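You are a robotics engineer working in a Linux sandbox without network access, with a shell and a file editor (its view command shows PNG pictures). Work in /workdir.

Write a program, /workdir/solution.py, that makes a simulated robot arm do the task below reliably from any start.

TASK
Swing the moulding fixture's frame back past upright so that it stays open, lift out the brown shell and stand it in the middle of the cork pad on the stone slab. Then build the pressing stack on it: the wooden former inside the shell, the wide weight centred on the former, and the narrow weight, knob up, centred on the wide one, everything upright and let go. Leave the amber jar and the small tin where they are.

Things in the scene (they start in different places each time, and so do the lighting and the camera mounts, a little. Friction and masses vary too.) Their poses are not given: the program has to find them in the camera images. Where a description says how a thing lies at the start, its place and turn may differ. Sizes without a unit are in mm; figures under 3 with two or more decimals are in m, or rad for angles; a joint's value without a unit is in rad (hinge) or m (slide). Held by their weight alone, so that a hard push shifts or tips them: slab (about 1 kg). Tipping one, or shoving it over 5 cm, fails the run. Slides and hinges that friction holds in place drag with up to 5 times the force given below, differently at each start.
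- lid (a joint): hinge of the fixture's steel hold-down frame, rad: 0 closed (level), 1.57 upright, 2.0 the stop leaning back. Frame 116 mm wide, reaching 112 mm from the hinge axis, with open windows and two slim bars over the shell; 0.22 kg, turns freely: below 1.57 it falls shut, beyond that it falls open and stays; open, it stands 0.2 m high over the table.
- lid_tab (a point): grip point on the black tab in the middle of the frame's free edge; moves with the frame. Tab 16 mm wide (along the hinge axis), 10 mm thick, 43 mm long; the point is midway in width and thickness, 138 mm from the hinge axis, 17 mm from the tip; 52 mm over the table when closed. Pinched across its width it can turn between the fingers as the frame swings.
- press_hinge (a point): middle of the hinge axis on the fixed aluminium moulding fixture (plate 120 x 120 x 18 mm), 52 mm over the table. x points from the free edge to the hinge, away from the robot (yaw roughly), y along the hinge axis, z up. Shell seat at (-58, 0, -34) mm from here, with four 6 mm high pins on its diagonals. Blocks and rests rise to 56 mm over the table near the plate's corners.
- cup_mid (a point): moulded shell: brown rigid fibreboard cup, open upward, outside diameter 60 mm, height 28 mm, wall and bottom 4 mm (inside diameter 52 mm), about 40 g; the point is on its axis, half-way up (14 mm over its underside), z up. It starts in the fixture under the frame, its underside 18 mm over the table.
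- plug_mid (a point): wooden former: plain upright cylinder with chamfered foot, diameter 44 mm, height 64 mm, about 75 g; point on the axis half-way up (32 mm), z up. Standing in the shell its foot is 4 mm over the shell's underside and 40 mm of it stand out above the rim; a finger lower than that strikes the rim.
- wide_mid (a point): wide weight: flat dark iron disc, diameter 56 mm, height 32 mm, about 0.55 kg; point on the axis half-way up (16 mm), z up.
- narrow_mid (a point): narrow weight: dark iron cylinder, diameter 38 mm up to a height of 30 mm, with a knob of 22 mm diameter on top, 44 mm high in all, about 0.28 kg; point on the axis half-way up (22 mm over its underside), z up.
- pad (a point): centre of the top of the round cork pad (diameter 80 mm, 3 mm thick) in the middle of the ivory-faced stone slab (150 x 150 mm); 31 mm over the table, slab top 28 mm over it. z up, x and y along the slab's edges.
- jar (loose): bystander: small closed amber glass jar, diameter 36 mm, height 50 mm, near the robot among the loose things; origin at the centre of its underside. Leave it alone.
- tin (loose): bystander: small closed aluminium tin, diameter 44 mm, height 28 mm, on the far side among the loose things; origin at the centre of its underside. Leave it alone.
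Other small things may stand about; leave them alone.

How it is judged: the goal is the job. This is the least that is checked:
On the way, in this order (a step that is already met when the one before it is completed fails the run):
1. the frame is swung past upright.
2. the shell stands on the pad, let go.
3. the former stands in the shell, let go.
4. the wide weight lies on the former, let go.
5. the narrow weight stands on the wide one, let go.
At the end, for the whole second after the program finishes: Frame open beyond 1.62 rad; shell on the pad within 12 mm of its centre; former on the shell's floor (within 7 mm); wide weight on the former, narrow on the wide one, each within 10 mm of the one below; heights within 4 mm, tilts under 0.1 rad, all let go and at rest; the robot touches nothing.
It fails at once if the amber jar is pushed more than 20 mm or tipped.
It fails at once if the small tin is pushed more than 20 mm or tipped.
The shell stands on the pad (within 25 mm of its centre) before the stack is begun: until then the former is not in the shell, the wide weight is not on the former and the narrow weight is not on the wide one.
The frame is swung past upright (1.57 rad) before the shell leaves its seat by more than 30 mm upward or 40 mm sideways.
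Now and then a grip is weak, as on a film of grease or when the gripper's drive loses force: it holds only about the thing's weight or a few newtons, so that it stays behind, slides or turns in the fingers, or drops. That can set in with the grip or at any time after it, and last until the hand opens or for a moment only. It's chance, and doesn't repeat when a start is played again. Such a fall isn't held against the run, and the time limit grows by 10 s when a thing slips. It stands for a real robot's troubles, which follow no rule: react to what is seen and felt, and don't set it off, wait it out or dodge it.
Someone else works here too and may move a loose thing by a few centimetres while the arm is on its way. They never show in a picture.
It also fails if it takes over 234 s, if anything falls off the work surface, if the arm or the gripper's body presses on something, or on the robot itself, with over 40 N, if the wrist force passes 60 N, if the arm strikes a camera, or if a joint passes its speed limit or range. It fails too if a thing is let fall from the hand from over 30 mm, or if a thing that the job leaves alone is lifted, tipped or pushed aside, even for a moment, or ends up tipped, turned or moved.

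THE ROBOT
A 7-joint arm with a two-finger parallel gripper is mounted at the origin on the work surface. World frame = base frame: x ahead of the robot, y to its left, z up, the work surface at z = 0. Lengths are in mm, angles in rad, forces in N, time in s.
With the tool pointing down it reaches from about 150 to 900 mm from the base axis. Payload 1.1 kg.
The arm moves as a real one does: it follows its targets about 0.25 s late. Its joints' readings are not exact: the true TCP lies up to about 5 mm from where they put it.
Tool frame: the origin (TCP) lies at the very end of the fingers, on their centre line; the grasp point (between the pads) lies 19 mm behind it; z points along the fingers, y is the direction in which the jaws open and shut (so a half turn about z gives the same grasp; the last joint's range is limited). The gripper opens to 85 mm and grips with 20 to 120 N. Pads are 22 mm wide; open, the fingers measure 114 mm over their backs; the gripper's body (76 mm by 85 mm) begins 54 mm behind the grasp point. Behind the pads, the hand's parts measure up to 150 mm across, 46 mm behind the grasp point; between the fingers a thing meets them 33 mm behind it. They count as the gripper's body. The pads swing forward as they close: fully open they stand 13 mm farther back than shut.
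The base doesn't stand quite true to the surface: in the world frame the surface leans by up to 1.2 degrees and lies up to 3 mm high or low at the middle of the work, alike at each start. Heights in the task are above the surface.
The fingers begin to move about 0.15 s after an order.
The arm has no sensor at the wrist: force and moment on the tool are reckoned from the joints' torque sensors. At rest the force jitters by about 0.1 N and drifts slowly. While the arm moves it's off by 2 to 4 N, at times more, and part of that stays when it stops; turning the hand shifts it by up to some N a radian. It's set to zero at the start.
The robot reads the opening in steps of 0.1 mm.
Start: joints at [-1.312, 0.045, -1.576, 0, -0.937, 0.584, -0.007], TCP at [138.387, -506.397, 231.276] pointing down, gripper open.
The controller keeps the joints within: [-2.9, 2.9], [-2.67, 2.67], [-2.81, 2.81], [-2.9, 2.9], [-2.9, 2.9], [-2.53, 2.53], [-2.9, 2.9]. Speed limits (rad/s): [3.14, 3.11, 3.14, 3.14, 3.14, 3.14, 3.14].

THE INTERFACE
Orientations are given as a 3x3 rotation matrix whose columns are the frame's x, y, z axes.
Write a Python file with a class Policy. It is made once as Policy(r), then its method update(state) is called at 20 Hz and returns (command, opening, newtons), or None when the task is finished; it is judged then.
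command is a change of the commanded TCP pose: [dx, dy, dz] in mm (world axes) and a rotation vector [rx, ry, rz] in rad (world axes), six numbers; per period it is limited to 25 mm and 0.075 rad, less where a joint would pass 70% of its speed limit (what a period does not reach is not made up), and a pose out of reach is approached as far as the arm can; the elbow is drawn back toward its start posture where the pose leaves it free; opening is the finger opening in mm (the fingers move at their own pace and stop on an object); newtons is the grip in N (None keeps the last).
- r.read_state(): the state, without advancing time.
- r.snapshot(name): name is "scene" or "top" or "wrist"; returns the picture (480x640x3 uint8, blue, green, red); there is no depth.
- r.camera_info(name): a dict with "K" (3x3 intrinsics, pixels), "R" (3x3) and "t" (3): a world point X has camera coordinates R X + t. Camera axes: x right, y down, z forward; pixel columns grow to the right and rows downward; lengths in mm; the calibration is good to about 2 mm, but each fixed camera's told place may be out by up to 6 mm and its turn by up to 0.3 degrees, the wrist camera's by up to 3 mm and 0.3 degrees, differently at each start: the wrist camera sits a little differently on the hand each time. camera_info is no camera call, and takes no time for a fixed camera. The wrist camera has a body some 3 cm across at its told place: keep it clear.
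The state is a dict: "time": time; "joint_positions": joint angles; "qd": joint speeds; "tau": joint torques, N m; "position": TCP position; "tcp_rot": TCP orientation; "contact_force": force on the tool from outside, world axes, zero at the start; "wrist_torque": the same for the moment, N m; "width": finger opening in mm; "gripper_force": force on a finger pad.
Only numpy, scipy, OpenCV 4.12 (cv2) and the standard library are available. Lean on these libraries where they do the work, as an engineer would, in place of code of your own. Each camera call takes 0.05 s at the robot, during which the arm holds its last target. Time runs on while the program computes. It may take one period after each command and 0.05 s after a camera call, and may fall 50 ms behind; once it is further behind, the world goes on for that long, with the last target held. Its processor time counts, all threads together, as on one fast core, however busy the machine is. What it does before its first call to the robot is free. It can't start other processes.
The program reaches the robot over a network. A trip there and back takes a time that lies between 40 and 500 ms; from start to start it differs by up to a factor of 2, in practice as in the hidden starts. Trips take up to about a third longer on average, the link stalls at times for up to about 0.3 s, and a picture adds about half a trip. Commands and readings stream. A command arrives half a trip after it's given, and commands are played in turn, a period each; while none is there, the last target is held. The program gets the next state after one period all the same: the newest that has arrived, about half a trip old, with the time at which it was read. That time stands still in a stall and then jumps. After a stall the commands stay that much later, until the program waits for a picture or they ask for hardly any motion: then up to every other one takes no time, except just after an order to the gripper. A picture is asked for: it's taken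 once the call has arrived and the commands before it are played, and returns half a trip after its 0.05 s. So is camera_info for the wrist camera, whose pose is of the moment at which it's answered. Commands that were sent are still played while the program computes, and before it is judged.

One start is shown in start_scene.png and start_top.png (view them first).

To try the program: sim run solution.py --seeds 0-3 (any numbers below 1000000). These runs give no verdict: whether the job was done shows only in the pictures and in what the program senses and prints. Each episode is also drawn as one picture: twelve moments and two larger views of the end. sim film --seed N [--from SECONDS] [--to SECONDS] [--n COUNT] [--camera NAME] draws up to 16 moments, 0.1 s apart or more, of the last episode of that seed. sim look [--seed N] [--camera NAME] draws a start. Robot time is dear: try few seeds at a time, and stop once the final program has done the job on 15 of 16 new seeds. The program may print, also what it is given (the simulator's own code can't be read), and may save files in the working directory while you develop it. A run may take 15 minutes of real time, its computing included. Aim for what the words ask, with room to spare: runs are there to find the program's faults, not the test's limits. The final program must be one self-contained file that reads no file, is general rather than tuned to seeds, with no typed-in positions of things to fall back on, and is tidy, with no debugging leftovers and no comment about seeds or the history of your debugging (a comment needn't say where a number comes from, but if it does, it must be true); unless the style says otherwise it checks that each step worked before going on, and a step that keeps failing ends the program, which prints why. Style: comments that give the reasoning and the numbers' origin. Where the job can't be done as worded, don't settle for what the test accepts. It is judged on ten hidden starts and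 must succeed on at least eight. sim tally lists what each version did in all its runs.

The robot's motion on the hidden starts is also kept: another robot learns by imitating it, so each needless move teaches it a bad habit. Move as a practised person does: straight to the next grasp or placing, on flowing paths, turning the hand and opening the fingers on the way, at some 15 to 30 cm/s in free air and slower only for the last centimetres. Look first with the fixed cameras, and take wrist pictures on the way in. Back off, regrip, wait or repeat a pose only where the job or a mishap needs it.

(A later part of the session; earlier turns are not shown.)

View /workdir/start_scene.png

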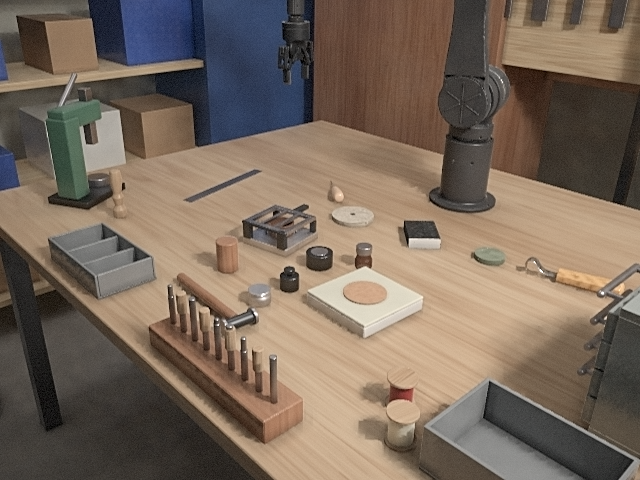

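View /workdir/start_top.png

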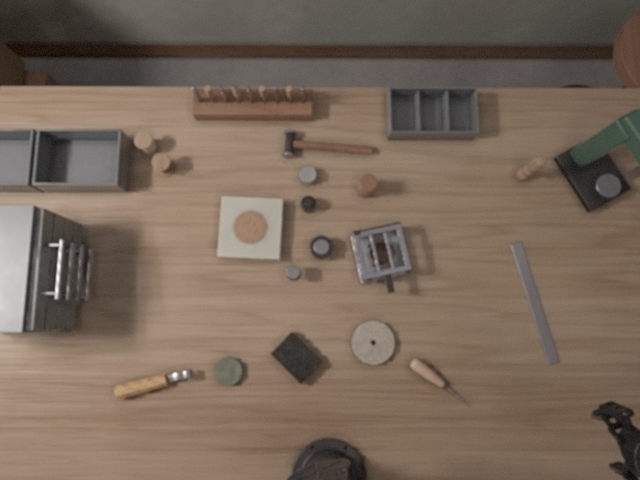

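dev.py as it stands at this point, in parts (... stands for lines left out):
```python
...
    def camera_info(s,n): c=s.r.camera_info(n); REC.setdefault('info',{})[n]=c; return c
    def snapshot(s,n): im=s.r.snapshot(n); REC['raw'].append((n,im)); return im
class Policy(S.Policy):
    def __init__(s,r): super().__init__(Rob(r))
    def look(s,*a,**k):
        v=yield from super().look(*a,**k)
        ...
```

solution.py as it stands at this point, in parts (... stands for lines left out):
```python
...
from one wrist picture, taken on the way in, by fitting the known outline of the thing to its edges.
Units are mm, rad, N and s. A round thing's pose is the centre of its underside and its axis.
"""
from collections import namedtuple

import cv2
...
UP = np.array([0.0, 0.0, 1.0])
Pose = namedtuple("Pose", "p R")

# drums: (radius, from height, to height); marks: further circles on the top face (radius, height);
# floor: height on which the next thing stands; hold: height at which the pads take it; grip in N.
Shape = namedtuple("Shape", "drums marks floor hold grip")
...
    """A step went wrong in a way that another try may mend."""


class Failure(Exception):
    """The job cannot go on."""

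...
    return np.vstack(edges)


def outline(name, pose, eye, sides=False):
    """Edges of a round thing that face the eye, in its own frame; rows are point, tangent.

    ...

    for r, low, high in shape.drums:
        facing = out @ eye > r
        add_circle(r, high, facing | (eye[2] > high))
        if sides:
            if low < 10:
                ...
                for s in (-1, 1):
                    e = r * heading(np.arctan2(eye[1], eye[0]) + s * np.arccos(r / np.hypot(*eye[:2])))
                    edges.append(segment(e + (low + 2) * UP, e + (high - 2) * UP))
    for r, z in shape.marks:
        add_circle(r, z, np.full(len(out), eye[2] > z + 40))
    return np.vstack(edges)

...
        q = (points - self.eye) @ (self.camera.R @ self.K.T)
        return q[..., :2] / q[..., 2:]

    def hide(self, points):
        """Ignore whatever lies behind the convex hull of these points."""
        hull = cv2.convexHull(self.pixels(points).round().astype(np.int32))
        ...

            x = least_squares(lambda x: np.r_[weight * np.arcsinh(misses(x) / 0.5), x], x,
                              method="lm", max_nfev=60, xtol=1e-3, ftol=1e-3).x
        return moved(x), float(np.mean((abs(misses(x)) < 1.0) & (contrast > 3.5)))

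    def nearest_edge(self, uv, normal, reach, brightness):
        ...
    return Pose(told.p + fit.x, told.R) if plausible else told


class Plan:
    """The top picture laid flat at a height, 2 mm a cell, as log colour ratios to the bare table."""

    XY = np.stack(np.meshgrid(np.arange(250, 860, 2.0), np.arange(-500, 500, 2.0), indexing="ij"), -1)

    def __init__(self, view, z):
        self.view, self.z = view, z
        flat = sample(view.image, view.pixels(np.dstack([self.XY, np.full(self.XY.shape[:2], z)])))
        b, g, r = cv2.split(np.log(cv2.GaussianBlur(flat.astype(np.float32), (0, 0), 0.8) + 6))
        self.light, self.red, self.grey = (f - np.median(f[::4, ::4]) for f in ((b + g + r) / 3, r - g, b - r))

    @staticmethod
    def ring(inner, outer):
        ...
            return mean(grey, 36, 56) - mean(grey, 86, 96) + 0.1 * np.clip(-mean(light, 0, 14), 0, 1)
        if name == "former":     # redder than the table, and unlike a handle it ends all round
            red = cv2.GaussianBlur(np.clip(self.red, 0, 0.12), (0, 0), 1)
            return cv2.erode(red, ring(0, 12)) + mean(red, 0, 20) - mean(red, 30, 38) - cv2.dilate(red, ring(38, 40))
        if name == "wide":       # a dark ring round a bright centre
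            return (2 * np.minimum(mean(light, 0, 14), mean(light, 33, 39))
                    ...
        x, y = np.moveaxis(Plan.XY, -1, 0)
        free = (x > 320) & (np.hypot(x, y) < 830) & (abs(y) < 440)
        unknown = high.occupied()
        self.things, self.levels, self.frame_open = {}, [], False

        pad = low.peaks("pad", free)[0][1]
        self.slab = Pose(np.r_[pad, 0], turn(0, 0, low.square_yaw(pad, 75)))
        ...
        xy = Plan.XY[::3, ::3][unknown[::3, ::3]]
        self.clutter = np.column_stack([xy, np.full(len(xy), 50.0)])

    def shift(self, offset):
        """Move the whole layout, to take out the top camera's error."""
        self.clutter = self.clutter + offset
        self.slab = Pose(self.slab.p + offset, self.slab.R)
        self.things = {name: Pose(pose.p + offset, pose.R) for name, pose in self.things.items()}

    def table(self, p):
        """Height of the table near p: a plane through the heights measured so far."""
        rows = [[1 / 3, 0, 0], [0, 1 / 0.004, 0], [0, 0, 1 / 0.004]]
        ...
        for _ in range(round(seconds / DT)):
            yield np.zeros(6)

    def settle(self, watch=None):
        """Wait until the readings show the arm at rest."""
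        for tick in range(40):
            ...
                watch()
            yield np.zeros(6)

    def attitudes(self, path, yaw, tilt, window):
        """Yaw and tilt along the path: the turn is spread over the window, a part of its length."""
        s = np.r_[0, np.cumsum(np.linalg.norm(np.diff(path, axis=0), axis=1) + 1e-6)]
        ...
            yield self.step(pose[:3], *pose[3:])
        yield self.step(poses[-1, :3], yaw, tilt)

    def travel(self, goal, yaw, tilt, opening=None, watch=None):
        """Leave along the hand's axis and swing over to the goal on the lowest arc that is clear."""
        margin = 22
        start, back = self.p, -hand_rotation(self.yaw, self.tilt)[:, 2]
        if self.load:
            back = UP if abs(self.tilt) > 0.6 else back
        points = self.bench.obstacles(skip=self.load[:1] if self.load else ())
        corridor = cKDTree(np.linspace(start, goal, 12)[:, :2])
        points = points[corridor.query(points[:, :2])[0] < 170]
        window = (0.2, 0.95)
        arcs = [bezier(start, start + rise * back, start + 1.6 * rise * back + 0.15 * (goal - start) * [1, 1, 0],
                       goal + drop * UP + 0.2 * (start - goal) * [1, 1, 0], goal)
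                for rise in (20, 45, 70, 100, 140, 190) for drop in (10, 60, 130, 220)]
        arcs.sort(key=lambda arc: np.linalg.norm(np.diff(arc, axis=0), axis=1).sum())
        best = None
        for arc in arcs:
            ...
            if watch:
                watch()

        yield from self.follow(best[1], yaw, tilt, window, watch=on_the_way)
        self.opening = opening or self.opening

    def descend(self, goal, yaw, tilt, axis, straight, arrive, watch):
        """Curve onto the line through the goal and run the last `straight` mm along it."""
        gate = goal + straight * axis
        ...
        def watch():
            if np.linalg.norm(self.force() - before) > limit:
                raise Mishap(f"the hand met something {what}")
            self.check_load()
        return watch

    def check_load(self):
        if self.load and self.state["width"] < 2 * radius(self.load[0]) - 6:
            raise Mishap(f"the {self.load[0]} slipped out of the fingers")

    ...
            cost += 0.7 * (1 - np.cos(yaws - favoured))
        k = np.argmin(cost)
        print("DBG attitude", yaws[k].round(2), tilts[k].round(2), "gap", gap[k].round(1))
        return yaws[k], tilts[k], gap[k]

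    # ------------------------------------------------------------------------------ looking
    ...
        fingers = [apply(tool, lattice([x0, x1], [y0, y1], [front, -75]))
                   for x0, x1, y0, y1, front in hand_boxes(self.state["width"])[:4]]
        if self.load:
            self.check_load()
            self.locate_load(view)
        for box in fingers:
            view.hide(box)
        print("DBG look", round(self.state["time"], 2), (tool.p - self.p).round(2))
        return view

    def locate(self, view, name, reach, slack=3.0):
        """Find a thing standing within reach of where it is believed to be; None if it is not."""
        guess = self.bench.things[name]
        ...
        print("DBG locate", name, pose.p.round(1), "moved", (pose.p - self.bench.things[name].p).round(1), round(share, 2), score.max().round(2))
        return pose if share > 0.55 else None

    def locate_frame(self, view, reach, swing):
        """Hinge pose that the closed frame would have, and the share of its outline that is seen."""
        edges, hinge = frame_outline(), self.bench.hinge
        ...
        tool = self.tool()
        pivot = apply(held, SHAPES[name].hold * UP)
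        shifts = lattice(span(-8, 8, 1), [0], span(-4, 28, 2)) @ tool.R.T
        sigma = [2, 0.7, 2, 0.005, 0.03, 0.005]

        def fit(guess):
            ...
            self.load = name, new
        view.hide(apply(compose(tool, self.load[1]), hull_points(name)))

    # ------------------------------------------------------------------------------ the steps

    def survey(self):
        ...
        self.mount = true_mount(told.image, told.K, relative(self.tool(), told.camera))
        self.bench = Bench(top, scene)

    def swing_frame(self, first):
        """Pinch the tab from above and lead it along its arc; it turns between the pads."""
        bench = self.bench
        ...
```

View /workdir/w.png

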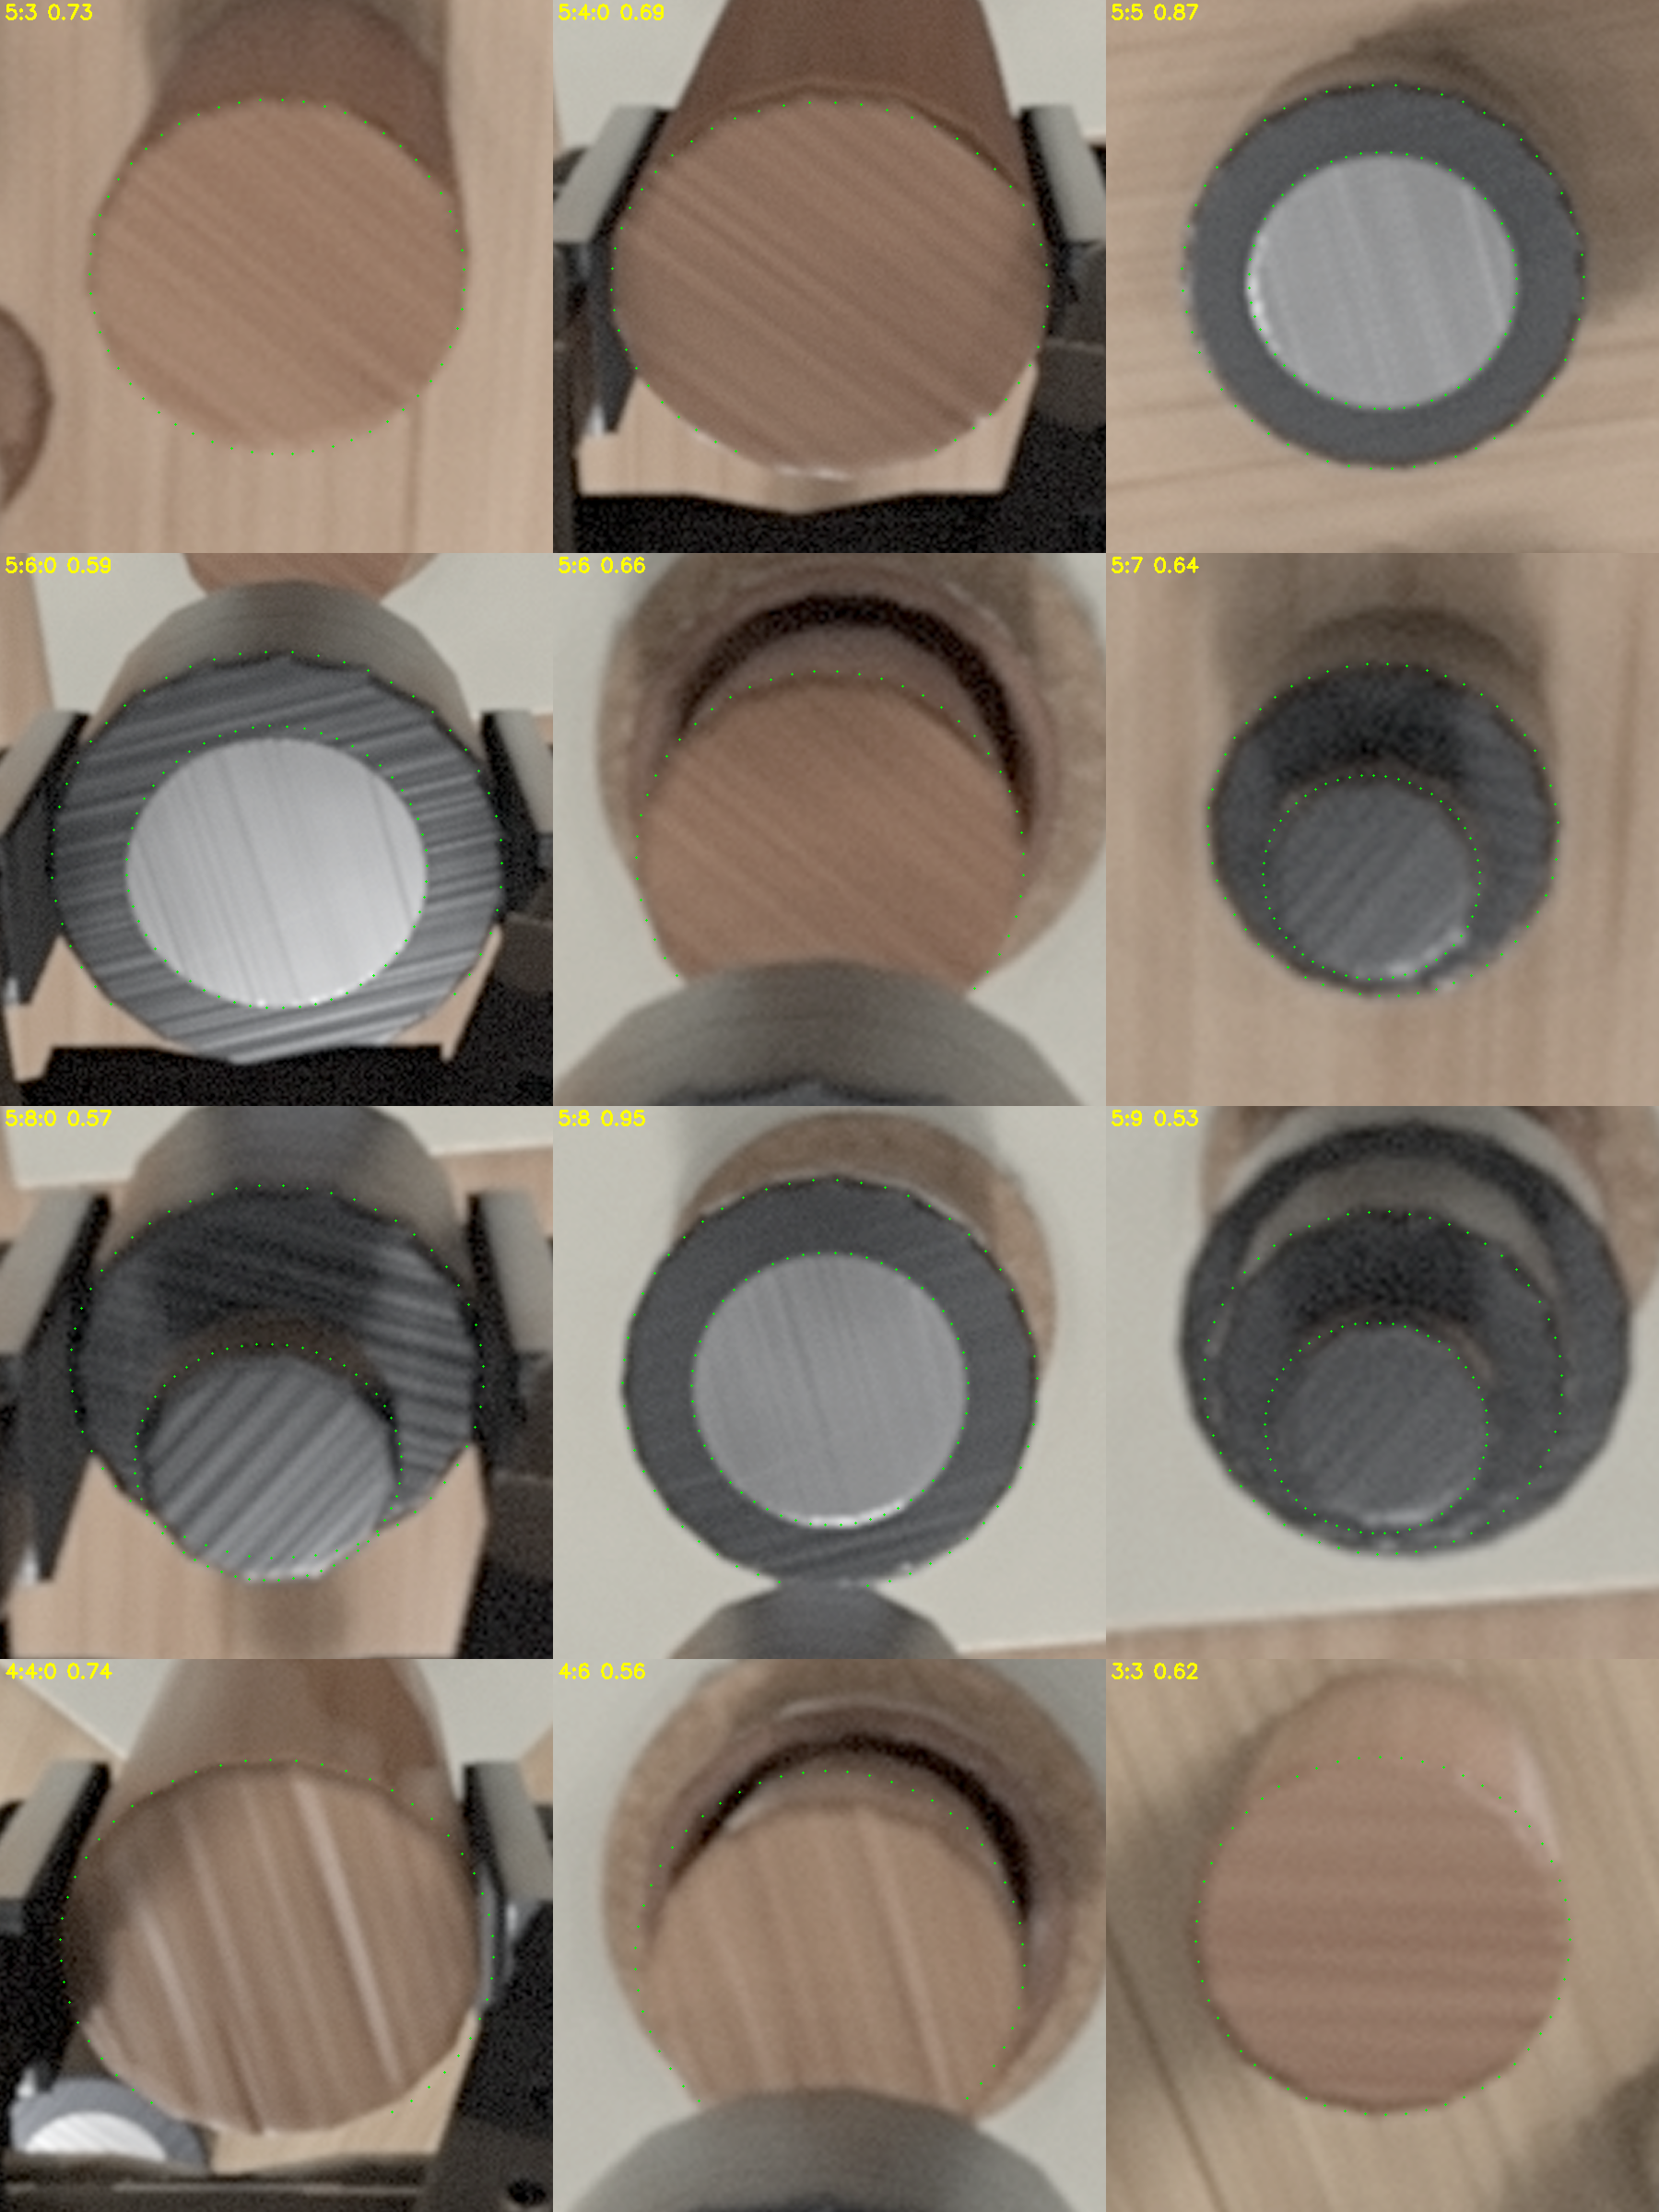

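```bash
cd /workdir; python3 - <<'E'
s=open('solution.py').read()
def rep(a,b):
    global s
    assert s.count(a)==1,(s.count(a),a)
    s=s.replace(a,b)
def between(a,b,new):
    global s
    i=s.index(a); j=s.index(b,i) if b else len(s)
    s=s[:i]+new+s[j:]
between("# drums: (radius","STACK = [",'''# drums: (radius, from height, to height); bevel: how much smaller the upper rims look in pictures;
# marks: radius of a further circle on the top face; floor: height on which the next thing stands;
# hold: height at which the pads take it; grip: N, well over what its weight needs.
Shape = namedtuple("Shape", "drums bevel marks floor hold grip")
SHAPES = {
    "pad": Shape([(40, -3, 0)], 0, [], 0, None, None),
    "shell": Shape([(30, 0, 28)], 0.7, [25.4], 4, 20, 25),
    "former": Shape([(22, 3, 64)], 0.7, [], 64, 45, 25),
    "wide": Shape([(28, 0, 32)], 0.8, [18.2], 32, 19, 35),
    "narrow": Shape([(19, 0, 30), (11, 30, 44)], 0.75, [], 44, 19, 30),
}
''')
rep("add_circle(r, high, facing | (eye[2] > high))","add_circle(r - shape.bevel, high, facing | (eye[2] > high))")
rep('''    for r, z in shape.marks:
        add_circle(r, z, np.full(len(out), eye[2] > z + 40))''','''    for r in shape.marks:
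        add_circle(r, height(name), np.full(len(out), eye[2] > height(name) + 30))''')
rep('''def outline(name, pose, eye, sides=False):''','''def outline(name, pose, eye, sides=False):''')
rep('''        return moved(x), float(np.mean((abs(misses(x)) < 1.0) & (contrast > 3.5)))''','''        # The round things are faceted, so about half a millimetre off the circle still counts.
        tolerance = max(1.0, 0.55 * self.K[0, 0] / np.linalg.norm(apply(pose, centre) - self.eye))
        return moved(x), float(np.mean((abs(misses(x)) < tolerance) & (contrast > 3.5)))''')
rep('''    def hide(self, points):''','''    def point_at(self, pixel, z):
        ray = self.camera.R @ np.linalg.solve(self.K, [*pixel, 1])
        return self.eye + ray * (z - self.eye[2]) / ray[2]

    def hide(self, points):''')
rep('''        b, g, r = cv2.split(np.log(cv2.GaussianBlur(flat.astype(np.float32), (0, 0), 0.8) + 6))
        self.light, self.red, self.grey = (f - np.median(f[::4, ::4]) for f in ((b + g + r) / 3, r - g, b - r))
''','''        self.light, self.red, self.grey = tones(flat)
''')
rep("        self.view, self.z = view, z\n","")
rep('''class Plan:
    """The top picture laid flat at a height, 2 mm a cell, as log colour ratios to the bare table."""
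''','''def tones(image):
    """Lightness, redness and greyness as log ratios to the bare table, which fills most of a picture."""
    b, g, r = cv2.split(np.log(cv2.GaussianBlur(image.astype(np.float32), (0, 0), 0.8) + 6))
    return [f - np.median(f[::4, ::4]) for f in ((b + g + r) / 3, r - g, b - r)]


class Plan:
    """The tones of the top picture, laid flat at a height, 2 mm a cell."""
''')
rep('''            return cv2.erode(red, ring(0, 12)) + mean(red, 0, 20) - mean(red, 30, 38) - cv2.dilate(red, ring(38, 40))''',
'''            return (cv2.erode(red, ring(0, 12)) + mean(red, 0, 20) - mean(red, 30, 38)
                    - cv2.dilate(red, ring(38, 40)) - 0.3 * np.maximum(mean(light, 0, 16), 0))''')
rep("self.things, self.levels, self.frame_open = {}, [], False","self.things, self.levels, self.frame_open = {}, [], False\n        self.built = 1    # how many of STACK are in place")
between("    def shift(self, offset):","    def table(",'''    def shift(self, offset, names):
        """Move the named things, and the slab with its pad."""
        for name in names:
            self.things[name] = Pose(self.things[name].p + offset, self.things[name].R)
        self.slab = Pose(self.things["pad"].p - PAD_TOP * UP, self.slab.R)

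    def spot(self, base):
        """Where the underside of the next thing belongs."""
        return self.things[base].p + SHAPES[base].floor * UP

    def in_place(self, name):
        pose, miss = self.things[name], self.things[name].p - self.spot(STACK[STACK.index(name) - 1])
        return lean(pose) < 0.1 and np.hypot(*miss[:2]) < 7 and abs(miss[2]) < 6

    def floor(self, p):
        """Height of whatever a thing let go over p would come to stand on."""
        for name in reversed(STACK[:self.built]):
            if np.linalg.norm((p - self.things[name].p)[:2]) < min(radius(name), 32):
                return self.spot(name)[2]
        if abs(relative(self.slab, upright(p)).p[:2]).max() < 75:
            return self.slab.p[2] + SLAB_TOP
        if abs(relative(self.hinge, upright(p)).p - SEAT)[:2].max() < 60:
            return apply(self.hinge, SEAT)[2]
        return self.table(p)

    def free_spot(self, near, name):
        """The nearest roomy place on the table."""
        spots = lattice(span(380, 680, 10), span(-300, 300, 10), [0])
        room = cKDTree(self.obstacles([name])[:, :2]).query(spots[:, :2])[0]
        spot = spots[np.argmax(4 * np.minimum(room, 100) - np.linalg.norm(spots - near, axis=1))]
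        return spot + self.table(spot) * UP

    def search(self, view, name):
        """Pose of a thing that has fallen, standing or on its side, anywhere in the picture; or None."""
        light, red, _ = tones(view.image)
        red = np.clip(red, 0, 0.12)
        tone = {"former": red, "shell": red - 0.15 * light}.get(name, np.clip(-light, 0, 1))
        size = radius(name) * view.K[0, 0] / view.eye[2]
        tone = cv2.GaussianBlur(tone * view.open, (0, 0), size / 2) * view.open
        others = self.obstacles([name])
        middle = height(name) / 2
        postures = [(np.eye(3), middle)]
        postures += [(turn(0, 0, yaw) @ turn(0, np.pi / 2, 0), radius(name)) for yaw in span(0, 6.1, 0.2)]
        floors = {round(self.floor(p)) for p in [apply(self.slab, [60, 60, 0]), apply(self.hinge, SEAT)]
                  + [self.things["pad"].p, self.things[STACK[self.built - 1]].p]} | {0}
        shifts = lattice(span(-20, 20, 2.5), span(-20, 20, 2.5), [0])
        results = []
        for _ in range(7):
            pixel = cv2.minMaxLoc(tone)[3]
            cv2.circle(tone, pixel, int(1.5 * size), 0, -1)
            for z in floors:
                centre = view.point_at(pixel, z + middle)
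                ground = self.floor(centre)
                taken = np.linalg.norm(others[others[:, 2] > ground + 30, :2] - centre[:2], axis=1)
                if abs(ground - z) > 6 or np.any(taken < 8):
                    continue
                options = []
                for R, rise in postures:
                    pose = Pose(np.r_[centre[:2], ground + rise] - middle * R[:, 2], R)
                    score = view.scan(outline(name, pose, view.eye, lean(pose) > 1), pose, shifts)
                    options.append((score.max(), Pose(pose.p + shifts[score.argmax()], R)))
                for score, pose in options[:1] + sorted(options[1:], key=lambda option: -option[0])[:3]:
                    lying = lean(pose) > 1
                    pose, share = view.fit(outline(name, pose, view.eye, lying), pose,
                                           [3, 3, 1.5, 0.02, 0.02, 0.1 if lying else 1e-4])
                    results.append((share + score, share, pose))
        results.sort(key=lambda result: -result[0])
        for a, b, c in results[:5]: print("DBG search", name, round(a, 2), round(b, 2), c.p.round(), c.R[:, 2].round(2))
        return results[0][2] if results and results[0][1] > 0.55 else None

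''')
rep('''    def travel(self, goal, yaw, tilt, opening=None, watch=None):
        """Leave along the hand's axis and swing over to the goal on the lowest arc that is clear."""
        margin = 22
        start, back = self.p, -hand_rotation(self.yaw, self.tilt)[:, 2]
        if self.load:
            back = UP if abs(self.tilt) > 0.6 else back
''','''    def travel(self, goal, yaw, tilt, opening=None, lift=25):
        """Leave straight along the hand's axis, then swing to the goal on the lowest arc that is clear."""
        margin = 22
        start, back = self.p, -self.R[:, 2]
        if self.load and abs(self.tilt) > 0.7:    # a thing taken up from its side needs room to turn
            back, lift = UP, 50
''')
between("        window = (0.2, 0.95)","        arcs.sort(",'''        clear, across = start + lift * back, (goal - start) * [1, 1, 0]
        arcs = [np.vstack([np.linspace(start, clear, 6)[:-1],
                           bezier(clear, clear + rise * back, clear + 1.5 * rise * back + 0.25 * across,
                                  goal + drop * UP - 0.2 * across, goal, count=41)])
                for rise in (22, 45, 75, 110, 160) for drop in (10, 60, 130, 220)]
        window = (min(0.5, (lift + 15) / (np.linalg.norm(across) + lift + 60)), 0.95)
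''')
rep('''            if watch:
                watch()

        yield from self.follow(best[1]''','''            self.check_load()

        yield from self.follow(best[1]''')
between("    def settle(self","    def attitudes(",'''    def at_rest(self):
        return abs(np.array(self.state["qd"])).max() < 0.012 and np.linalg.norm(self.tool().p - self.p) < 5

    def halt(self):
        """Stand still, and take the target from the readings should it have run ahead of the arm."""
        yield from self.pause(0.6)
        for _ in range(30):
            if abs(np.array(self.state["qd"])).max() < 0.012:
                break
            yield np.zeros(6)

''')
between("    def locate(self, view","    def locate_frame(",'''    def locate(self, view, name, reach, slack=0.5):
        """Find a thing within reach of where it is believed to be; None if it is not there.

        Its size in the picture gives its height only roughly, so that may change by little (slack).
        """
        guess = self.bench.things[name]
        lying = lean(guess) > 1
        shifts = lattice(span(-reach, reach, 2), span(-reach, reach, 2), [0])
        score = view.scan(outline(name, guess, view.eye, lying), guess, shifts)
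        guess = Pose(guess.p + shifts[np.argmax(score * (1 - np.linalg.norm(shifts, axis=1) / 300))], guess.R)
        # The thin pad's shadow hugs its edge, so that edge is found by colour alone.
        pose, share = view.fit(outline(name, guess, view.eye, lying), guess,
                               [3, 3, slack, 0.003, 0.003, 0.1 if lying else 1e-4], brightness=name != "pad")
        print("DBG locate", name, pose.p.round(1), "moved", (pose.p - self.bench.things[name].p).round(1), round(share, 2), score.max().round(2))
        return pose if share > 0.5 else None

    def locate_stack(self, view):
        """Follow the slab, should it have been moved, and check the top thing on it. True if that is in place."""
        bench = self.bench
        names = STACK[:bench.built]
        shifts = lattice(span(-50, 50, 2), span(-50, 50, 2), [0])
        score = sum(view.scan(outline(name, bench.things[name], view.eye), bench.things[name], shifts)
                    * (2 if name == names[-1] else 1) for name in names)
        shift = shifts[np.argmax(score * (1 - np.linalg.norm(shifts, axis=1) / 200))]
        print("DBG stack shift", shift, score.max().round(2))
        if np.linalg.norm(shift) > 7:
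            bench.shift(shift, names)
        top = names[-1]
        pose = self.locate(view, top, 8, slack=3 if top == "pad" else 0.3)
        if pose is None:
            return False
        if top == "pad":
            bench.shift(pose.p - bench.things["pad"].p, names)
            bench.levels.append(bench.slab.p)
            return True
        bench.things[top] = pose
        return bench.in_place(top)

''')
between('''        sigma = [2, 0.7, 2, 0.005''','''    # ------------------------------------------------------------------------------ the steps''','''
        def fit(guess, sigma):
            return view.fit(outline(name, guess, view.eye), guess, sigma, tool.R)

        pose, share = fit(compose(tool, held), [0.5, 0.5, 0.2, 0.002, 0.002, 0.002])
        print("DBG load", name, (relative(tool, pose).p - held.p).round(1), round(share, 2))
        if share < 0.7:
            options = []
            for angle in span(-0.7, 0.7, 0.1):
                R = turn(0, angle, 0)
                guess = compose(tool, Pose(pivot + R @ (held.p - pivot), R @ held.R))
                score = view.scan(outline(name, guess, view.eye), guess, shifts)
                options.append((score.max(), Pose(guess.p + shifts[score.argmax()], guess.R)))
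            slipped, better = fit(max(options, key=lambda option: option[0])[1], [2, 0.5, 2, 0.003, 0.03, 0.003])
            new = relative(tool, slipped)
            print("DBG slipped?", (new.p - held.p).round(1), (new.R[:, 2] - held.R[:, 2]).round(3), round(better, 2))
            if better > share + 0.2:
                pose, share = slipped, better
        if share > 0.45:
            self.load = name, relative(tool, pose)
        view.hide(apply(compose(tool, self.load[1]), hull_points(name)))

''')
between("    def swing_frame(",None,'''    def swing_frame(self):
        """Pinch the tab from above and lead it along its arc; it turns between the pads."""
        bench = self.bench

        def tab(angle):
            return apply(bench.hinge, [-TAB_RADIUS * np.cos(angle), 0, TAB_RADIUS * np.sin(angle)]) - BITE * UP

        def facing():
            return np.arctan2(bench.hinge.R[1, 0], bench.hinge.R[0, 0])

        yield from self.travel(tab(0) + 65 * UP, facing(), 0, opening=40, lift=0)
        view = yield from self.look()
        hinge, share = self.locate_frame(view, 24, 0.12)
        if share < 0.55:
            if bench.frame_open:    # it got away beyond upright; the look at the shell will confirm that
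                return
            raise Mishap("the closed frame was not recognised")
        if not bench.levels:    # the first close look shows the top camera's error, which all things share
            error = (apply(hinge, SEAT) - apply(bench.hinge, SEAT)) * [1, 1, 0]
            bench.shift(error, STACK)
            bench.clutter += error
        bench.hinge, bench.things["shell"] = hinge, upright(apply(hinge, SEAT))
        bench.levels.append(hinge.p - HINGE_HEIGHT * UP)
        strain = self.guard(34, "while swinging the frame")
        yield from self.descend(tab(0), facing(), 0, UP, 28, 70, self.guard(20, "at the tab"))
        yield from self.close(TAB_WIDTH, 20, "tab")
        bench.frame_open = True    # from here on, paths must allow for it

        def watch():
            strain()
            if self.state["width"] < TAB_WIDTH - 6:
                raise Mishap("the tab slipped out of the fingers")

        yield from self.follow(np.array([tab(a) for a in span(0, FRAME_RELEASE, 0.01)]), speed=170, watch=watch)
        yield from self.release(45)

    def grasp_position(self, name, yaw, tilt):
        pose, forward = self.bench.things[name], hand_rotation(yaw, tilt)[:, 2]
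        ends = apply(pose, SHAPES[name].hold * UP) + BITE * forward
        # A tilted hand dips a corner of its pads, which must stay 5 mm over the ground.
        dip = apply(pose, hull_points(name))[:, 2].min() + 5 + 11 * abs(np.sin(tilt)) - ends[2]
        return ends + (finger_setback(2 * radius(name)) + max(dip, 0) / forward[2]) * forward

    def plan_grasp(self, name, opening):
        pose = self.bench.things[name]
        way = self.bench.things["pad"].p - pose.p
        favoured = None if name == "shell" else np.arctan2(way[1], way[0])
        if lean(pose) > 1:    # the hand leans half-way to the thing's top, and as far the other way once it stands
            yaw = np.arctan2(pose.R[1, 2], pose.R[0, 2])
            options, favoured = [(yaw, -np.pi / 4), (yaw + np.pi, np.pi / 4)], None
        else:                 # a tilt gets the hand in under the open frame
            options = [(yaw, tilt) for tilt in (0, -0.2, 0.2, -0.4, 0.4, -0.6) for yaw in span(-3.1, 3.0, 0.2)]
            options.append((self.yaw, 0))
        return self.choose_attitude(options, lambda *a: self.grasp_position(name, *a), opening, [name], favoured)

    def pick(self, name, lift):
        bench = self.bench
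        opening = min(2 * radius(name) + 22, 80)
        pose = bench.things[name]
        if lean(pose) < 1 and pose.p[2] < 10:
            pose.p[2] = bench.table(pose.p)
        yaw, tilt = self.plan_grasp(name, opening)
        depth = height(name) - SHAPES[name].hold + BITE + (radius(name) / 2 if lean(pose) > 1 else 0)
        hover = self.grasp_position(name, yaw, tilt) - max(depth + 50, 85) * hand_rotation(yaw, tilt)[:, 2]
        yield from self.travel(hover, yaw, tilt, opening, lift)
        view = yield from self.look()
        if name == "shell" and view.fit(frame_outline(), bench.hinge, [0.5] * 3 + [0.002] * 3)[1] > 0.55:
            raise FrameShut("the frame has fallen shut")
        found = self.locate(view, name, 50)
        if found is None:
            raise Mishap(f"the {name} is not where it was")
        bench.things[name] = found
        if np.linalg.norm(found.p - pose.p) > 10 or lean(pose) > 1:
            yaw, tilt = self.plan_grasp(name, opening)
        yield from self.descend(self.grasp_position(name, yaw, tilt), yaw, tilt, -hand_rotation(yaw, tilt)[:, 2],
                                depth + 12, 70, self.guard(20, f"at the {name}"))
        yield from self.close(2 * radius(name), SHAPES[name].grip, name)
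        held = relative(self.tool(), found)
        self.load = name, Pose(held.p * [1, 0, 1], held.R)    # the jaws centre it between them

    def carrying_pose(self, underside, yaw):
        """Hand position and tilt that hold the load upright with its underside at the given point."""
        held = self.load[1]
        tilt = np.arctan2(held.R[0, 2], -held.R[2, 2])
        return underside - hand_rotation(yaw, tilt) @ held.p, tilt

    def carry(self, spot, rise, short, skip):
        """Bring the load to `rise` over the spot and `short` before it, with the camera leading."""
        way = spot - self.p
        tilt = self.carrying_pose(spot, 0)[1]
        options = [(yaw, tilt) for yaw in np.r_[self.yaw, span(-3.1, 3.0, 0.2)]]
        yaw, _ = self.choose_attitude(options, lambda yaw, _: self.carrying_pose(spot, yaw)[0],
                                      2 * radius(self.load[0]) + 20, skip, np.arctan2(way[1], way[0]))
        yield from self.travel(self.carrying_pose(spot + rise * UP - short * heading(yaw), yaw)[0], yaw, tilt)

    def set_down(self, underside, straight, doubt):
        """Lower the load until it is felt to stand, and let go. Its height is known to within `doubt`."""
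        name = self.load[0]
        goal, tilt = self.carrying_pose(underside, self.yaw)
        free = self.force()[2]
        # The arm is stiff (8 N/mm, measured) and feels half a second late, so the stroke ends just
        # at the expected contact and only creeps on if there is none.
        yield from self.descend(goal + (doubt - 3.7) * UP, self.yaw, tilt, UP, straight, 40,
                                self.guard(25, f"under the {name}"))
        creeping = False
        for _ in range(140):
            self.check_load()
            # A weak grip lets the fingers slide on without any force; the next look will tell.
            if self.force()[2] - free > 3.5 and self.tool().p[2] < goal[2] + doubt + 3 or self.p[2] < goal[2] - doubt - 1:
                break
            creeping = creeping or self.at_rest()
            yield self.step(self.p - 4 * DT * creeping * UP, self.yaw, tilt)
        print("DBG touched", name, creeping, round(self.force()[2] - free, 1), (self.tool().p - goal).round(2))
        self.bench.things[name] = upright(underside)
        yield from self.release(min(2 * radius(name) + 20, 80))

    def put_aside(self):
        """Stand the load on a free part of the table."""
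        name = self.load[0]
        spot = self.bench.free_spot(self.p, name)
        yield from self.carry(spot, 40, 0, [name])
        yield from self.pause(0.4)
        yield from self.set_down(spot, 20, 6)

    def place(self):
        bench = self.bench
        name, base = self.load[0], STACK[bench.built - 1]
        sunk = height(base) - SHAPES[base].floor
        if base == "pad":
            bench.things["pad"].p[2] = PAD_TOP + bench.table(bench.things["pad"].p)
        yield from self.carry(bench.spot(base), sunk + 38, 28, [name, base])    # the base shows past the load
        view = yield from self.look()
        if not self.locate_stack(view):
            raise StackUpset(f"the {base} is not in place")
        yield from self.set_down(bench.spot(base), sunk + 10, 3)
        bench.built += 1

    def inspect(self):
        """Draw the hand back from the finished stack and see that it stands."""
        yield from self.follow(np.linspace(self.p, self.p - 85 * self.R[:, 2], 10))
        view = yield from self.look()
        if not self.locate_stack(view):
            raise StackUpset("the narrow weight is not in place")

    def find_again(self, name, near):
        """Look for a lost thing from above: first from close by, then over more of the table."""
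        bench = self.bench
        for z, back in ((170, 30), (330, 30), (330, 250), (330, -200)):
            lookout = np.r_[(near - back * heading(self.yaw))[:2], max(z, bench.floor(near) + 130)]
            lookout[:2] *= np.clip(np.hypot(*lookout[:2]), 300, 720) / np.hypot(*lookout[:2])
            tall = bench.obstacles([name])
            while clearance(tall, lookout[None], hand_rotation(self.yaw, 0)[None], 85)[0] < 25:
                lookout[2] += 20
            yield from self.travel(lookout, self.yaw, 0, opening=85)
            pose = bench.search((yield from self.look()), name)
            if pose is not None:
                bench.things[name] = pose if lean(pose) > 1 else upright(pose.p)
                return
        raise Failure(f"the {name} cannot be found")

    def recover(self, mishap):
        """Bring what is known of the bench up to date, so that the job can be taken up again."""
        bench = self.bench
        near = self.tool().p
        if isinstance(mishap, StackUpset):
            if self.load:
                yield from self.put_aside()
            if bench.built == 1:
                raise Failure("the cork pad cannot be found")
            bench.built -= 1
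            near = bench.things[STACK[bench.built]].p
        elif self.load and self.holding():    # it met something: back up to where it was free
            yield from self.follow(np.linspace(self.p, self.p + 45 * UP, 10), watch=self.check_load)
            return
        else:
            self.load, self.opening = None, max(self.state["width"], 2 * radius(STACK[bench.built]) + 20)
            yield from self.pause(0.5)
        name = STACK[bench.built]
        yield from self.find_again(name, near)
        if bench.in_place(name):
            bench.built += 1

    def job(self):
        self.survey()
        bench, mishap, swung, lift = self.bench, None, False, 0
        setbacks = Counter()
        while True:
            try:
                if mishap:
                    pending, mishap = mishap, None
                    yield from self.recover(pending)
                elif not swung:
                    yield from self.swing_frame()
                    swung = True
                elif bench.built == len(STACK):
                    yield from self.inspect()
                    return
                elif not self.load:
                    yield from self.pick(STACK[bench.built], lift)
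                    lift = 25
                elif abs(self.carrying_pose(self.p, 0)[1]) > 0.7:    # taken up from its side
                    yield from self.put_aside()
                else:
                    yield from self.place()
            except Mishap as error:
                print(f"{self.state['time']:.1f} s: {error}")
                step = bench.built if swung else 0
                setbacks[step] += 1
                if setbacks[step] > 4:
                    raise Failure(f"{error}, and that step has now failed five times")
                swung = swung and not isinstance(error, FrameShut)
                if swung:
                    mishap = error
                else:
                    yield from self.release(45)
''')
rep("from collections import namedtuple","from collections import Counter, namedtuple")
rep('''class Failure(''','''class FrameShut(Mishap):
    """The frame is closed over the shell."""


class StackUpset(Mishap):
    """The thing placed last is not as it should be."""


class Failure(''')
rep('''    def check_load(self):
        if self.load and self.state["width"] < 2 * radius(self.load[0]) - 6:''','''    def holding(self):
        return self.state["width"] > 2 * radius(self.load[0]) - 6

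    def check_load(self):
        if self.load and not self.holding():''')
between("    def halt(self):","    def attitudes(","")
rep("return yaws[k], tilts[k], gap[k]","return yaws[k], tilts[k]")
open('solution.py','w').write(s)
E
sed -i 's/    def __init__(s,r): super().__init__(Rob(r))/    def __init__(s,r): super().__init__(Rob(r)); REC["id"]=None/' dev.py
sim run dev.py --seeds 1-4 | grep -v -E "DBG (look|travel|mount)"
```

```text
seed 1: ran (45.68 s, 0.58 s of it while the program computed)
  peaks (forces smoothed over 0.04 s; joint_speed as a share of its limit): {'wrist_N': 22.96, 'joint_speed': 0.32}
  printed:
    DBG frame [ 497.  -170.6   53.3] [  9.2 -14.5   1.3] 0.95
    DBG closed 15.481 24.00593340396881 [-5.2  9.2 12.5]
    DBG attitude 0.46 0.0 gap 17.3
    DBG locate shell [ 445.1 -195.3   20.9] moved [-0.2  1.2  1.8] 0.96 0.61
    DBG closed 58.873 24.034427893348038 [-5.1  5.  22.3]
    DBG attitude 0.64 0.0 gap inf
    DBG load shell [-0.   0.2  0.3] 0.79
    DBG stack shift [ 0. 10.  0.] 1.32
    DBG locate pad [470.5 332.3  32.6] moved [-0.7 -1.2  0.6] 1.0 0.66
    DBG touched shell False 8.2 [1.21 0.61 1.36]
    DBG attitude 1.23 0.0 gap 23.9
    DBG locate former [603.6 124.5   1. ] moved [ 4.3  7.  -0.4] 0.55 0.42
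    DBG closed 43.278999999999996 26.49924874305725 [-3.1  5.   9.2]
    DBG attitude 1.43 0.0 gap inf
    DBG load former [ 0.3 -0.  -0.1] 0.82
    DBG stack shift [0. 0. 0.] 1.7
    DBG locate shell [472.4 332.9  32.7] moved [1.8 0.5 0.1] 0.69 0.52
    DBG touched former True 3.6 [ 0.32 -0.29  0.13]
    DBG attitude 1.03 0.0 gap 15.9
    DBG locate wide [562.7  23.9   1.4] moved [-0.6  4.4  0. ] 0.86 0.66
    DBG closed 54.91799999999999 37.65462934970856 [-2.4  5.3 19.1]
    DBG attitude 1.03 0.0 gap inf
    DBG load wide [-0.6 -0.1  0.6] 0.76
    DBG stack shift [2. 0. 0.] 2.19
    DBG locate former [475.4 335.3  36.7] moved [ 3.   2.4 -0. ] 0.6 0.59
    DBG touched wide True 3.9 [ 0.31  0.05 -0.23]
    DBG attitude 2.21 0.0 gap 15.0
    DBG locate narrow [713.8  34.4   1.2] moved [14.5  6.9 -0.2] 0.74 0.54
    DBG attitude 2.21 0.0 gap 10.9
    DBG closed 36.951 31.33891761302948 [-5.1  5.   9.3]
    DBG attitude 2.21 -0.0 gap inf
    DBG load narrow [0.9 0.1 0.5] 0.81
    DBG stack shift [2. 0. 0.] 2.06
    DBG locate wide [476.9 336.3 100.4] moved [ 1.5  1.  -0.3] 0.8 0.65
    DBG touched narrow False 6.7 [ 0.23 -0.37  0.67]
    DBG stack shift [2. 0. 0.] 1.86
    DBG locate narrow [479.  336.  132.4] moved [ 2.1 -0.3 -0.1] 0.74 0.44
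    rec 7 cpu>0.1: [0.33, 0.14]
seed 2: ran (60.73 s, 0.97 s of it while the program computed)
  peaks (forces smoothed over 0.04 s; joint_speed as a share of its limit): {'wrist_N': 19.67, 'joint_speed': 0.31}; upsets: ['slab was moved 19 mm at 15.4 s']
  printed:
    DBG frame [472.6 300.8  52.7] [-5.2 -0.5  0.7] 0.84
    DBG closed 15.481 24.02318626642227 [-4.4 -5.1 13.3]
    DBG attitude -0.11 0.0 gap 17.1
    DBG locate shell [415.3 307.3  19.6] moved [0.1 0.3 1.2] 0.88 0.73
    DBG closed 58.873 24.363551535643637 [-0.2 -4.3 19.2]
    DBG attitude -0.74 0.01 gap inf
    DBG load shell [ 0.3 -0.1 -0.2] 0.78
    DBG stack shift [ 18. -14.   0.] 1.55
    DBG locate pad [ 483.1 -239.    31.8] moved [-0.  -0.   0.2] 1.0 0.77
    DBG touched shell True 3.6 [ 0.89 -0.48  0.59]
    DBG attitude -1.13 0.0 gap 26.0
    DBG locate former [657.3 135.1   0.7] moved [4.2 2.  0. ] 0.62 0.54
    DBG closed 43.278999999999996 26.37430876493454 [-1.5 -0.8  8.2]
    DBG attitude -1.13 0.0 gap inf
    DBG load former [ 1.  -0.1 -0.2] 0.88
    DBG stack shift [0. 0. 0.] 1.65
    DBG locate shell [ 484.5 -239.4   31.9] moved [ 1.4 -0.4  0.2] 0.49 0.49
    25.8 s: the shell is not in place
    DBG attitude -1.13 0.0 gap 80.1
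    DBG touched former True 6.3 [ 0.08 -0.03 -0.31]
    DBG search shell 1.25 0.72 [ 484. -239.   33.] [ 0.01 -0.01  1.  ]
    DBG search shell 1.24 0.71 [ 484. -239.   33.] [ 0.01 -0.01  1.  ]
    DBG search shell 1.0 0.83 [  69. -120.   31.] [-0.29 -0.96  0.  ]
    DBG search shell 0.64 0.43 [ 700. -258.   30.] [-0.04 -1.    0.01]
    DBG search shell 0.6 0.42 [ 686. -237.   30.] [ 0.21 -0.98  0.01]
    DBG attitude -2.51 0.0 gap 77.4
    DBG locate former [ 661.3 -260.     0.7] moved [ 1.3 -0.   0. ] 0.68 0.44
    DBG closed 43.278999999999996 26.268772780895233 [-2.6 -0.3  8.2]
    DBG attitude -2.51 0.0 gap inf
    DBG load former [1.3 0.1 0. ] 0.91
    DBG stack shift [0. 0. 0.] 1.76
    DBG locate shell [ 483.8 -238.2   33.5] moved [0.2 0.7 0.1] 0.55 0.51
    DBG touched former True 4.4 [ 0.07 -0.3  -0.45]
    DBG attitude -2.31 0.0 gap 47.4
    DBG locate wide [459.1 -63.3   0.6] moved [ 2.  -2.3 -0.1] 0.96 0.76
    DBG closed 55.031 36.703203320503235 [-2.  -0.5 18.8]
    DBG attitude -2.31 -0.0 gap inf
    DBG load wide [ 0.1 -0.   0. ] 0.82
    DBG stack shift [2. 0. 0.] 2.22
    DBG locate former [ 486.  -237.4   37.4] moved [ 2.1  0.7 -0.1] 0.63 0.53
    DBG touched wide True 1.7 [-0.16 -0.38 -2.18]
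    DBG attitude -2.31 0.0 gap 64.5
    DBG locate narrow [ 622.1 -113.4    0.5] moved [ 5.  -0.4 -0.2] 0.71 0.58
    DBG closed 36.951 30.954748392105103 [-2.9 -2.   9.2]
    DBG attitude -2.31 -0.0 gap inf
    DBG load narrow [ 0.7 -0.   0.3] 0.83
    DBG stack shift [0. 0. 0.] 2.15
    DBG locate wide [ 485.7 -238.3  100.7] moved [-0.2 -0.9 -0.7] 0.94 0.67
    DBG touched narrow True 4.2 [ 0.04 -0.4  -0.76]
    DBG stack shift [2. 0. 0.] 2.08
    DBG locate narrow [ 486.8 -238.6  132.7] moved [ 1.1 -0.3 -0.1] 0.69 0.45
    rec 9 cpu>0.1: [0.32, 0.15, 0.56]
seed 3: ran (47.46 s, 0.61 s of it while the program computed)
  peaks (forces smoothed over 0.04 s; joint_speed as a share of its limit): {'wrist_N': 18.63, 'joint_speed': 0.22}; upsets: ['slab was moved 25 mm at 13.5 s']
  printed:
    DBG frame [ 548.3 -300.    51.9] [ 6.3 -1.  -0.1] 0.87
    DBG closed 15.481 24.375112652778625 [-5.5 -5.4  4.3]
    DBG attitude -0.27 0.0 gap 17.7
    DBG locate shell [ 491.7 -283.3   19. ] moved [-0.8  0.9  1.1] 0.82 0.69
    DBG closed 58.873 25.497143254615366 [-4.4  0.7 16.1]
    DBG attitude 0.84 0.0 gap inf
    DBG load shell [0.5 0.1 0.5] 0.74
    DBG stack shift [-18.  26.   0.] 1.37
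    DBG locate pad [451.4 288.5  32.1] moved [1.  0.7 1.1] 1.0 0.69
    DBG touched shell False 18.9 [1.81 0.69 2.2 ]
    DBG attitude 1.03 0.0 gap 84.5
    DBG locate former [514.4 -98.4  -0. ] moved [-4.1  3.8 -0.3] 0.61 0.5
    DBG closed 43.278999999999996 26.3114333152771 [-3.7 -1.6  8.1]
    DBG attitude 1.03 0.0 gap inf
    DBG load former [-0.7  0.  -0.2] 0.57
    DBG slipped? [-2.8  0.1 -2.3] [ 0.073 -0.001  0.003] 0.85
    DBG stack shift [0. 0. 0.] 1.61
    DBG locate shell [453.3 289.6  32.5] moved [1.9 1.  0.4] 0.67 0.47
    DBG touched former False 15.8 [0.33 0.77 2.37]
    DBG attitude 0.05 0.0 gap 19.5
    DBG locate wide [722.5  -6.4  -0.1] moved [-1.9  3.7 -0.5] 0.8 0.76
    DBG closed 54.91799999999999 39.261263608932495 [-3.8 -1.8 14.5]
    DBG attitude 1.43 0.0 gap inf
    DBG load wide [-1.   0.   0.4] 0.68
    DBG slipped? [-4.2 -0.1  3.6] [0.031 0.    0.001] 0.9
    DBG stack shift [4. 6. 0.] 1.7
    DBG locate former [457.2 295.9  36.7] moved [-0.1  0.3  0.2] 0.69 0.56
    DBG touched wide True 1.5 [-0.03 -0.02 -2.21]
    DBG attitude 1.43 0.0 gap 35.7
    DBG locate narrow [587.4  -7.1   0.7] moved [-1.   5.1  0.3] 0.72 0.49
    DBG closed 36.951 31.081420183181763 [-3.2 -2.6  9.2]
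    DBG attitude 1.43 0.0 gap inf
    DBG load narrow [0.4 0.  0.1] 0.7
    DBG slipped? [-0.   0.   0.5] [ 0.004 -0.001  0.   ] 0.68
    DBG stack shift [2. 2. 0.] 1.95
    DBG locate wide [458.7 298.9 100.3] moved [ 1.4  3.  -0.3] 0.95 0.67
    DBG touched narrow False 4.4 [ 0.2  -0.13  0.21]
    DBG stack shift [0. 0. 0.] 1.68
    DBG locate narrow [459.8 299.1 132.3] moved [ 1.2  0.2 -0. ] 0.77 0.41
    rec 8 cpu>0.1: [0.33, 0.12, 0.1]
seed 4: ran (45.41 s, 0.53 s of it while the program computed)
  peaks (forces smoothed over 0.04 s; joint_speed as a share of its limit): {'wrist_N': 20.89, 'joint_speed': 0.27}
  printed:
    DBG frame [676.3 153.6  51.8] [ 8.7  0.3 -0.2] 0.89
    DBG closed 15.481 24.317797422409058 [-0.5 -9.1 11.4]
    DBG attitude -0.13 0.0 gap 17.8
    DBG locate shell [618.1 161.3  18.7] moved [-0.7  0.2  0.8] 0.84 0.71
    DBG closed 58.986 24.856593254953623 [ 3.8 -3.9 20.4]
    DBG attitude -0.94 0.01 gap 115.0
    DBG load shell [ 0.4  0.  -0.1] 0.76
    DBG stack shift [ 0. -4.  0.] 1.48
    DBG locate pad [ 526.6 -277.3   30.5] moved [-0.2 -4.3 -0.3] 1.0 0.74
    DBG touched shell False 6.3 [ 1.07 -1.02  1.4 ]
    DBG attitude -1.33 0.0 gap 47.5
    DBG locate former [633.  -84.6  -0.4] moved [ 4.2  0.3 -0.1] 0.61 0.39
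    DBG closed 43.278999999999996 26.37904465198517 [-0.6  0.9  9.3]
    DBG attitude -1.33 0.0 gap inf
    DBG load former [ 0.4 -0.1  0. ] 0.82
    DBG stack shift [2. 0. 0.] 1.64
    DBG locate shell [ 528.8 -277.8   30.9] moved [ 2.2 -0.5  0.4] 0.59 0.47
    DBG touched former True 4.2 [ 0.03 -0.69 -0.15]
    DBG attitude -2.31 -0.4 gap 15.4
    DBG locate wide [668.7  16.7  -0. ] moved [ 1.9 -2.3  0.3] 0.85 0.71
    DBG closed 54.91799999999999 39.08638536930084 [0.8 3.8 2.8]
    DBG attitude -2.31 -0.4 gap inf
    DBG load wide [-0.3  0.2 -0.2] 0.84
    DBG stack shift [ 0. -2.  0.] 1.88
    DBG locate former [ 529.7 -281.4   35.4] moved [ 1.  -3.6  0.5] 0.66 0.58
    DBG touched wide True 4.0 [ 0.21 -0.18 -0.28]
    DBG attitude -1.33 0.0 gap 20.6
    DBG locate narrow [485.4  42.8   0.2] moved [2.6 5.7 0.5] 0.71 0.54
    DBG closed 37.064 30.959290266036987 [-0.6 -0.6 11.7]
    DBG attitude -1.33 -0.0 gap inf
    DBG load narrow [ 0.4  0.1 -0. ] 0.71
    DBG stack shift [2. 0. 0.] 2.19
    DBG locate wide [ 530.8 -281.2   99.2] moved [ 1.   0.2 -0.2] 0.94 0.66
    DBG touched narrow True 3.6 [ 0.04 -0.24 -0.72]
    DBG stack shift [2. 0. 0.] 1.97
    DBG locate narrow [ 532.4 -282.   131.2] moved [ 1.6 -0.8 -0. ] 0.67 0.38
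    rec 6 cpu>0.1: [0.33, 0.13]
seed 1 drawn, picture: /workdir/pics/film_23_1.png
seed 2 drawn, picture: /workdir/pics/film_23_2.png
seed 3 drawn, picture: /workdir/pics/film_23_3.png
seed 4 drawn, picture: /workdir/pics/film_23_4.png
4 run
```

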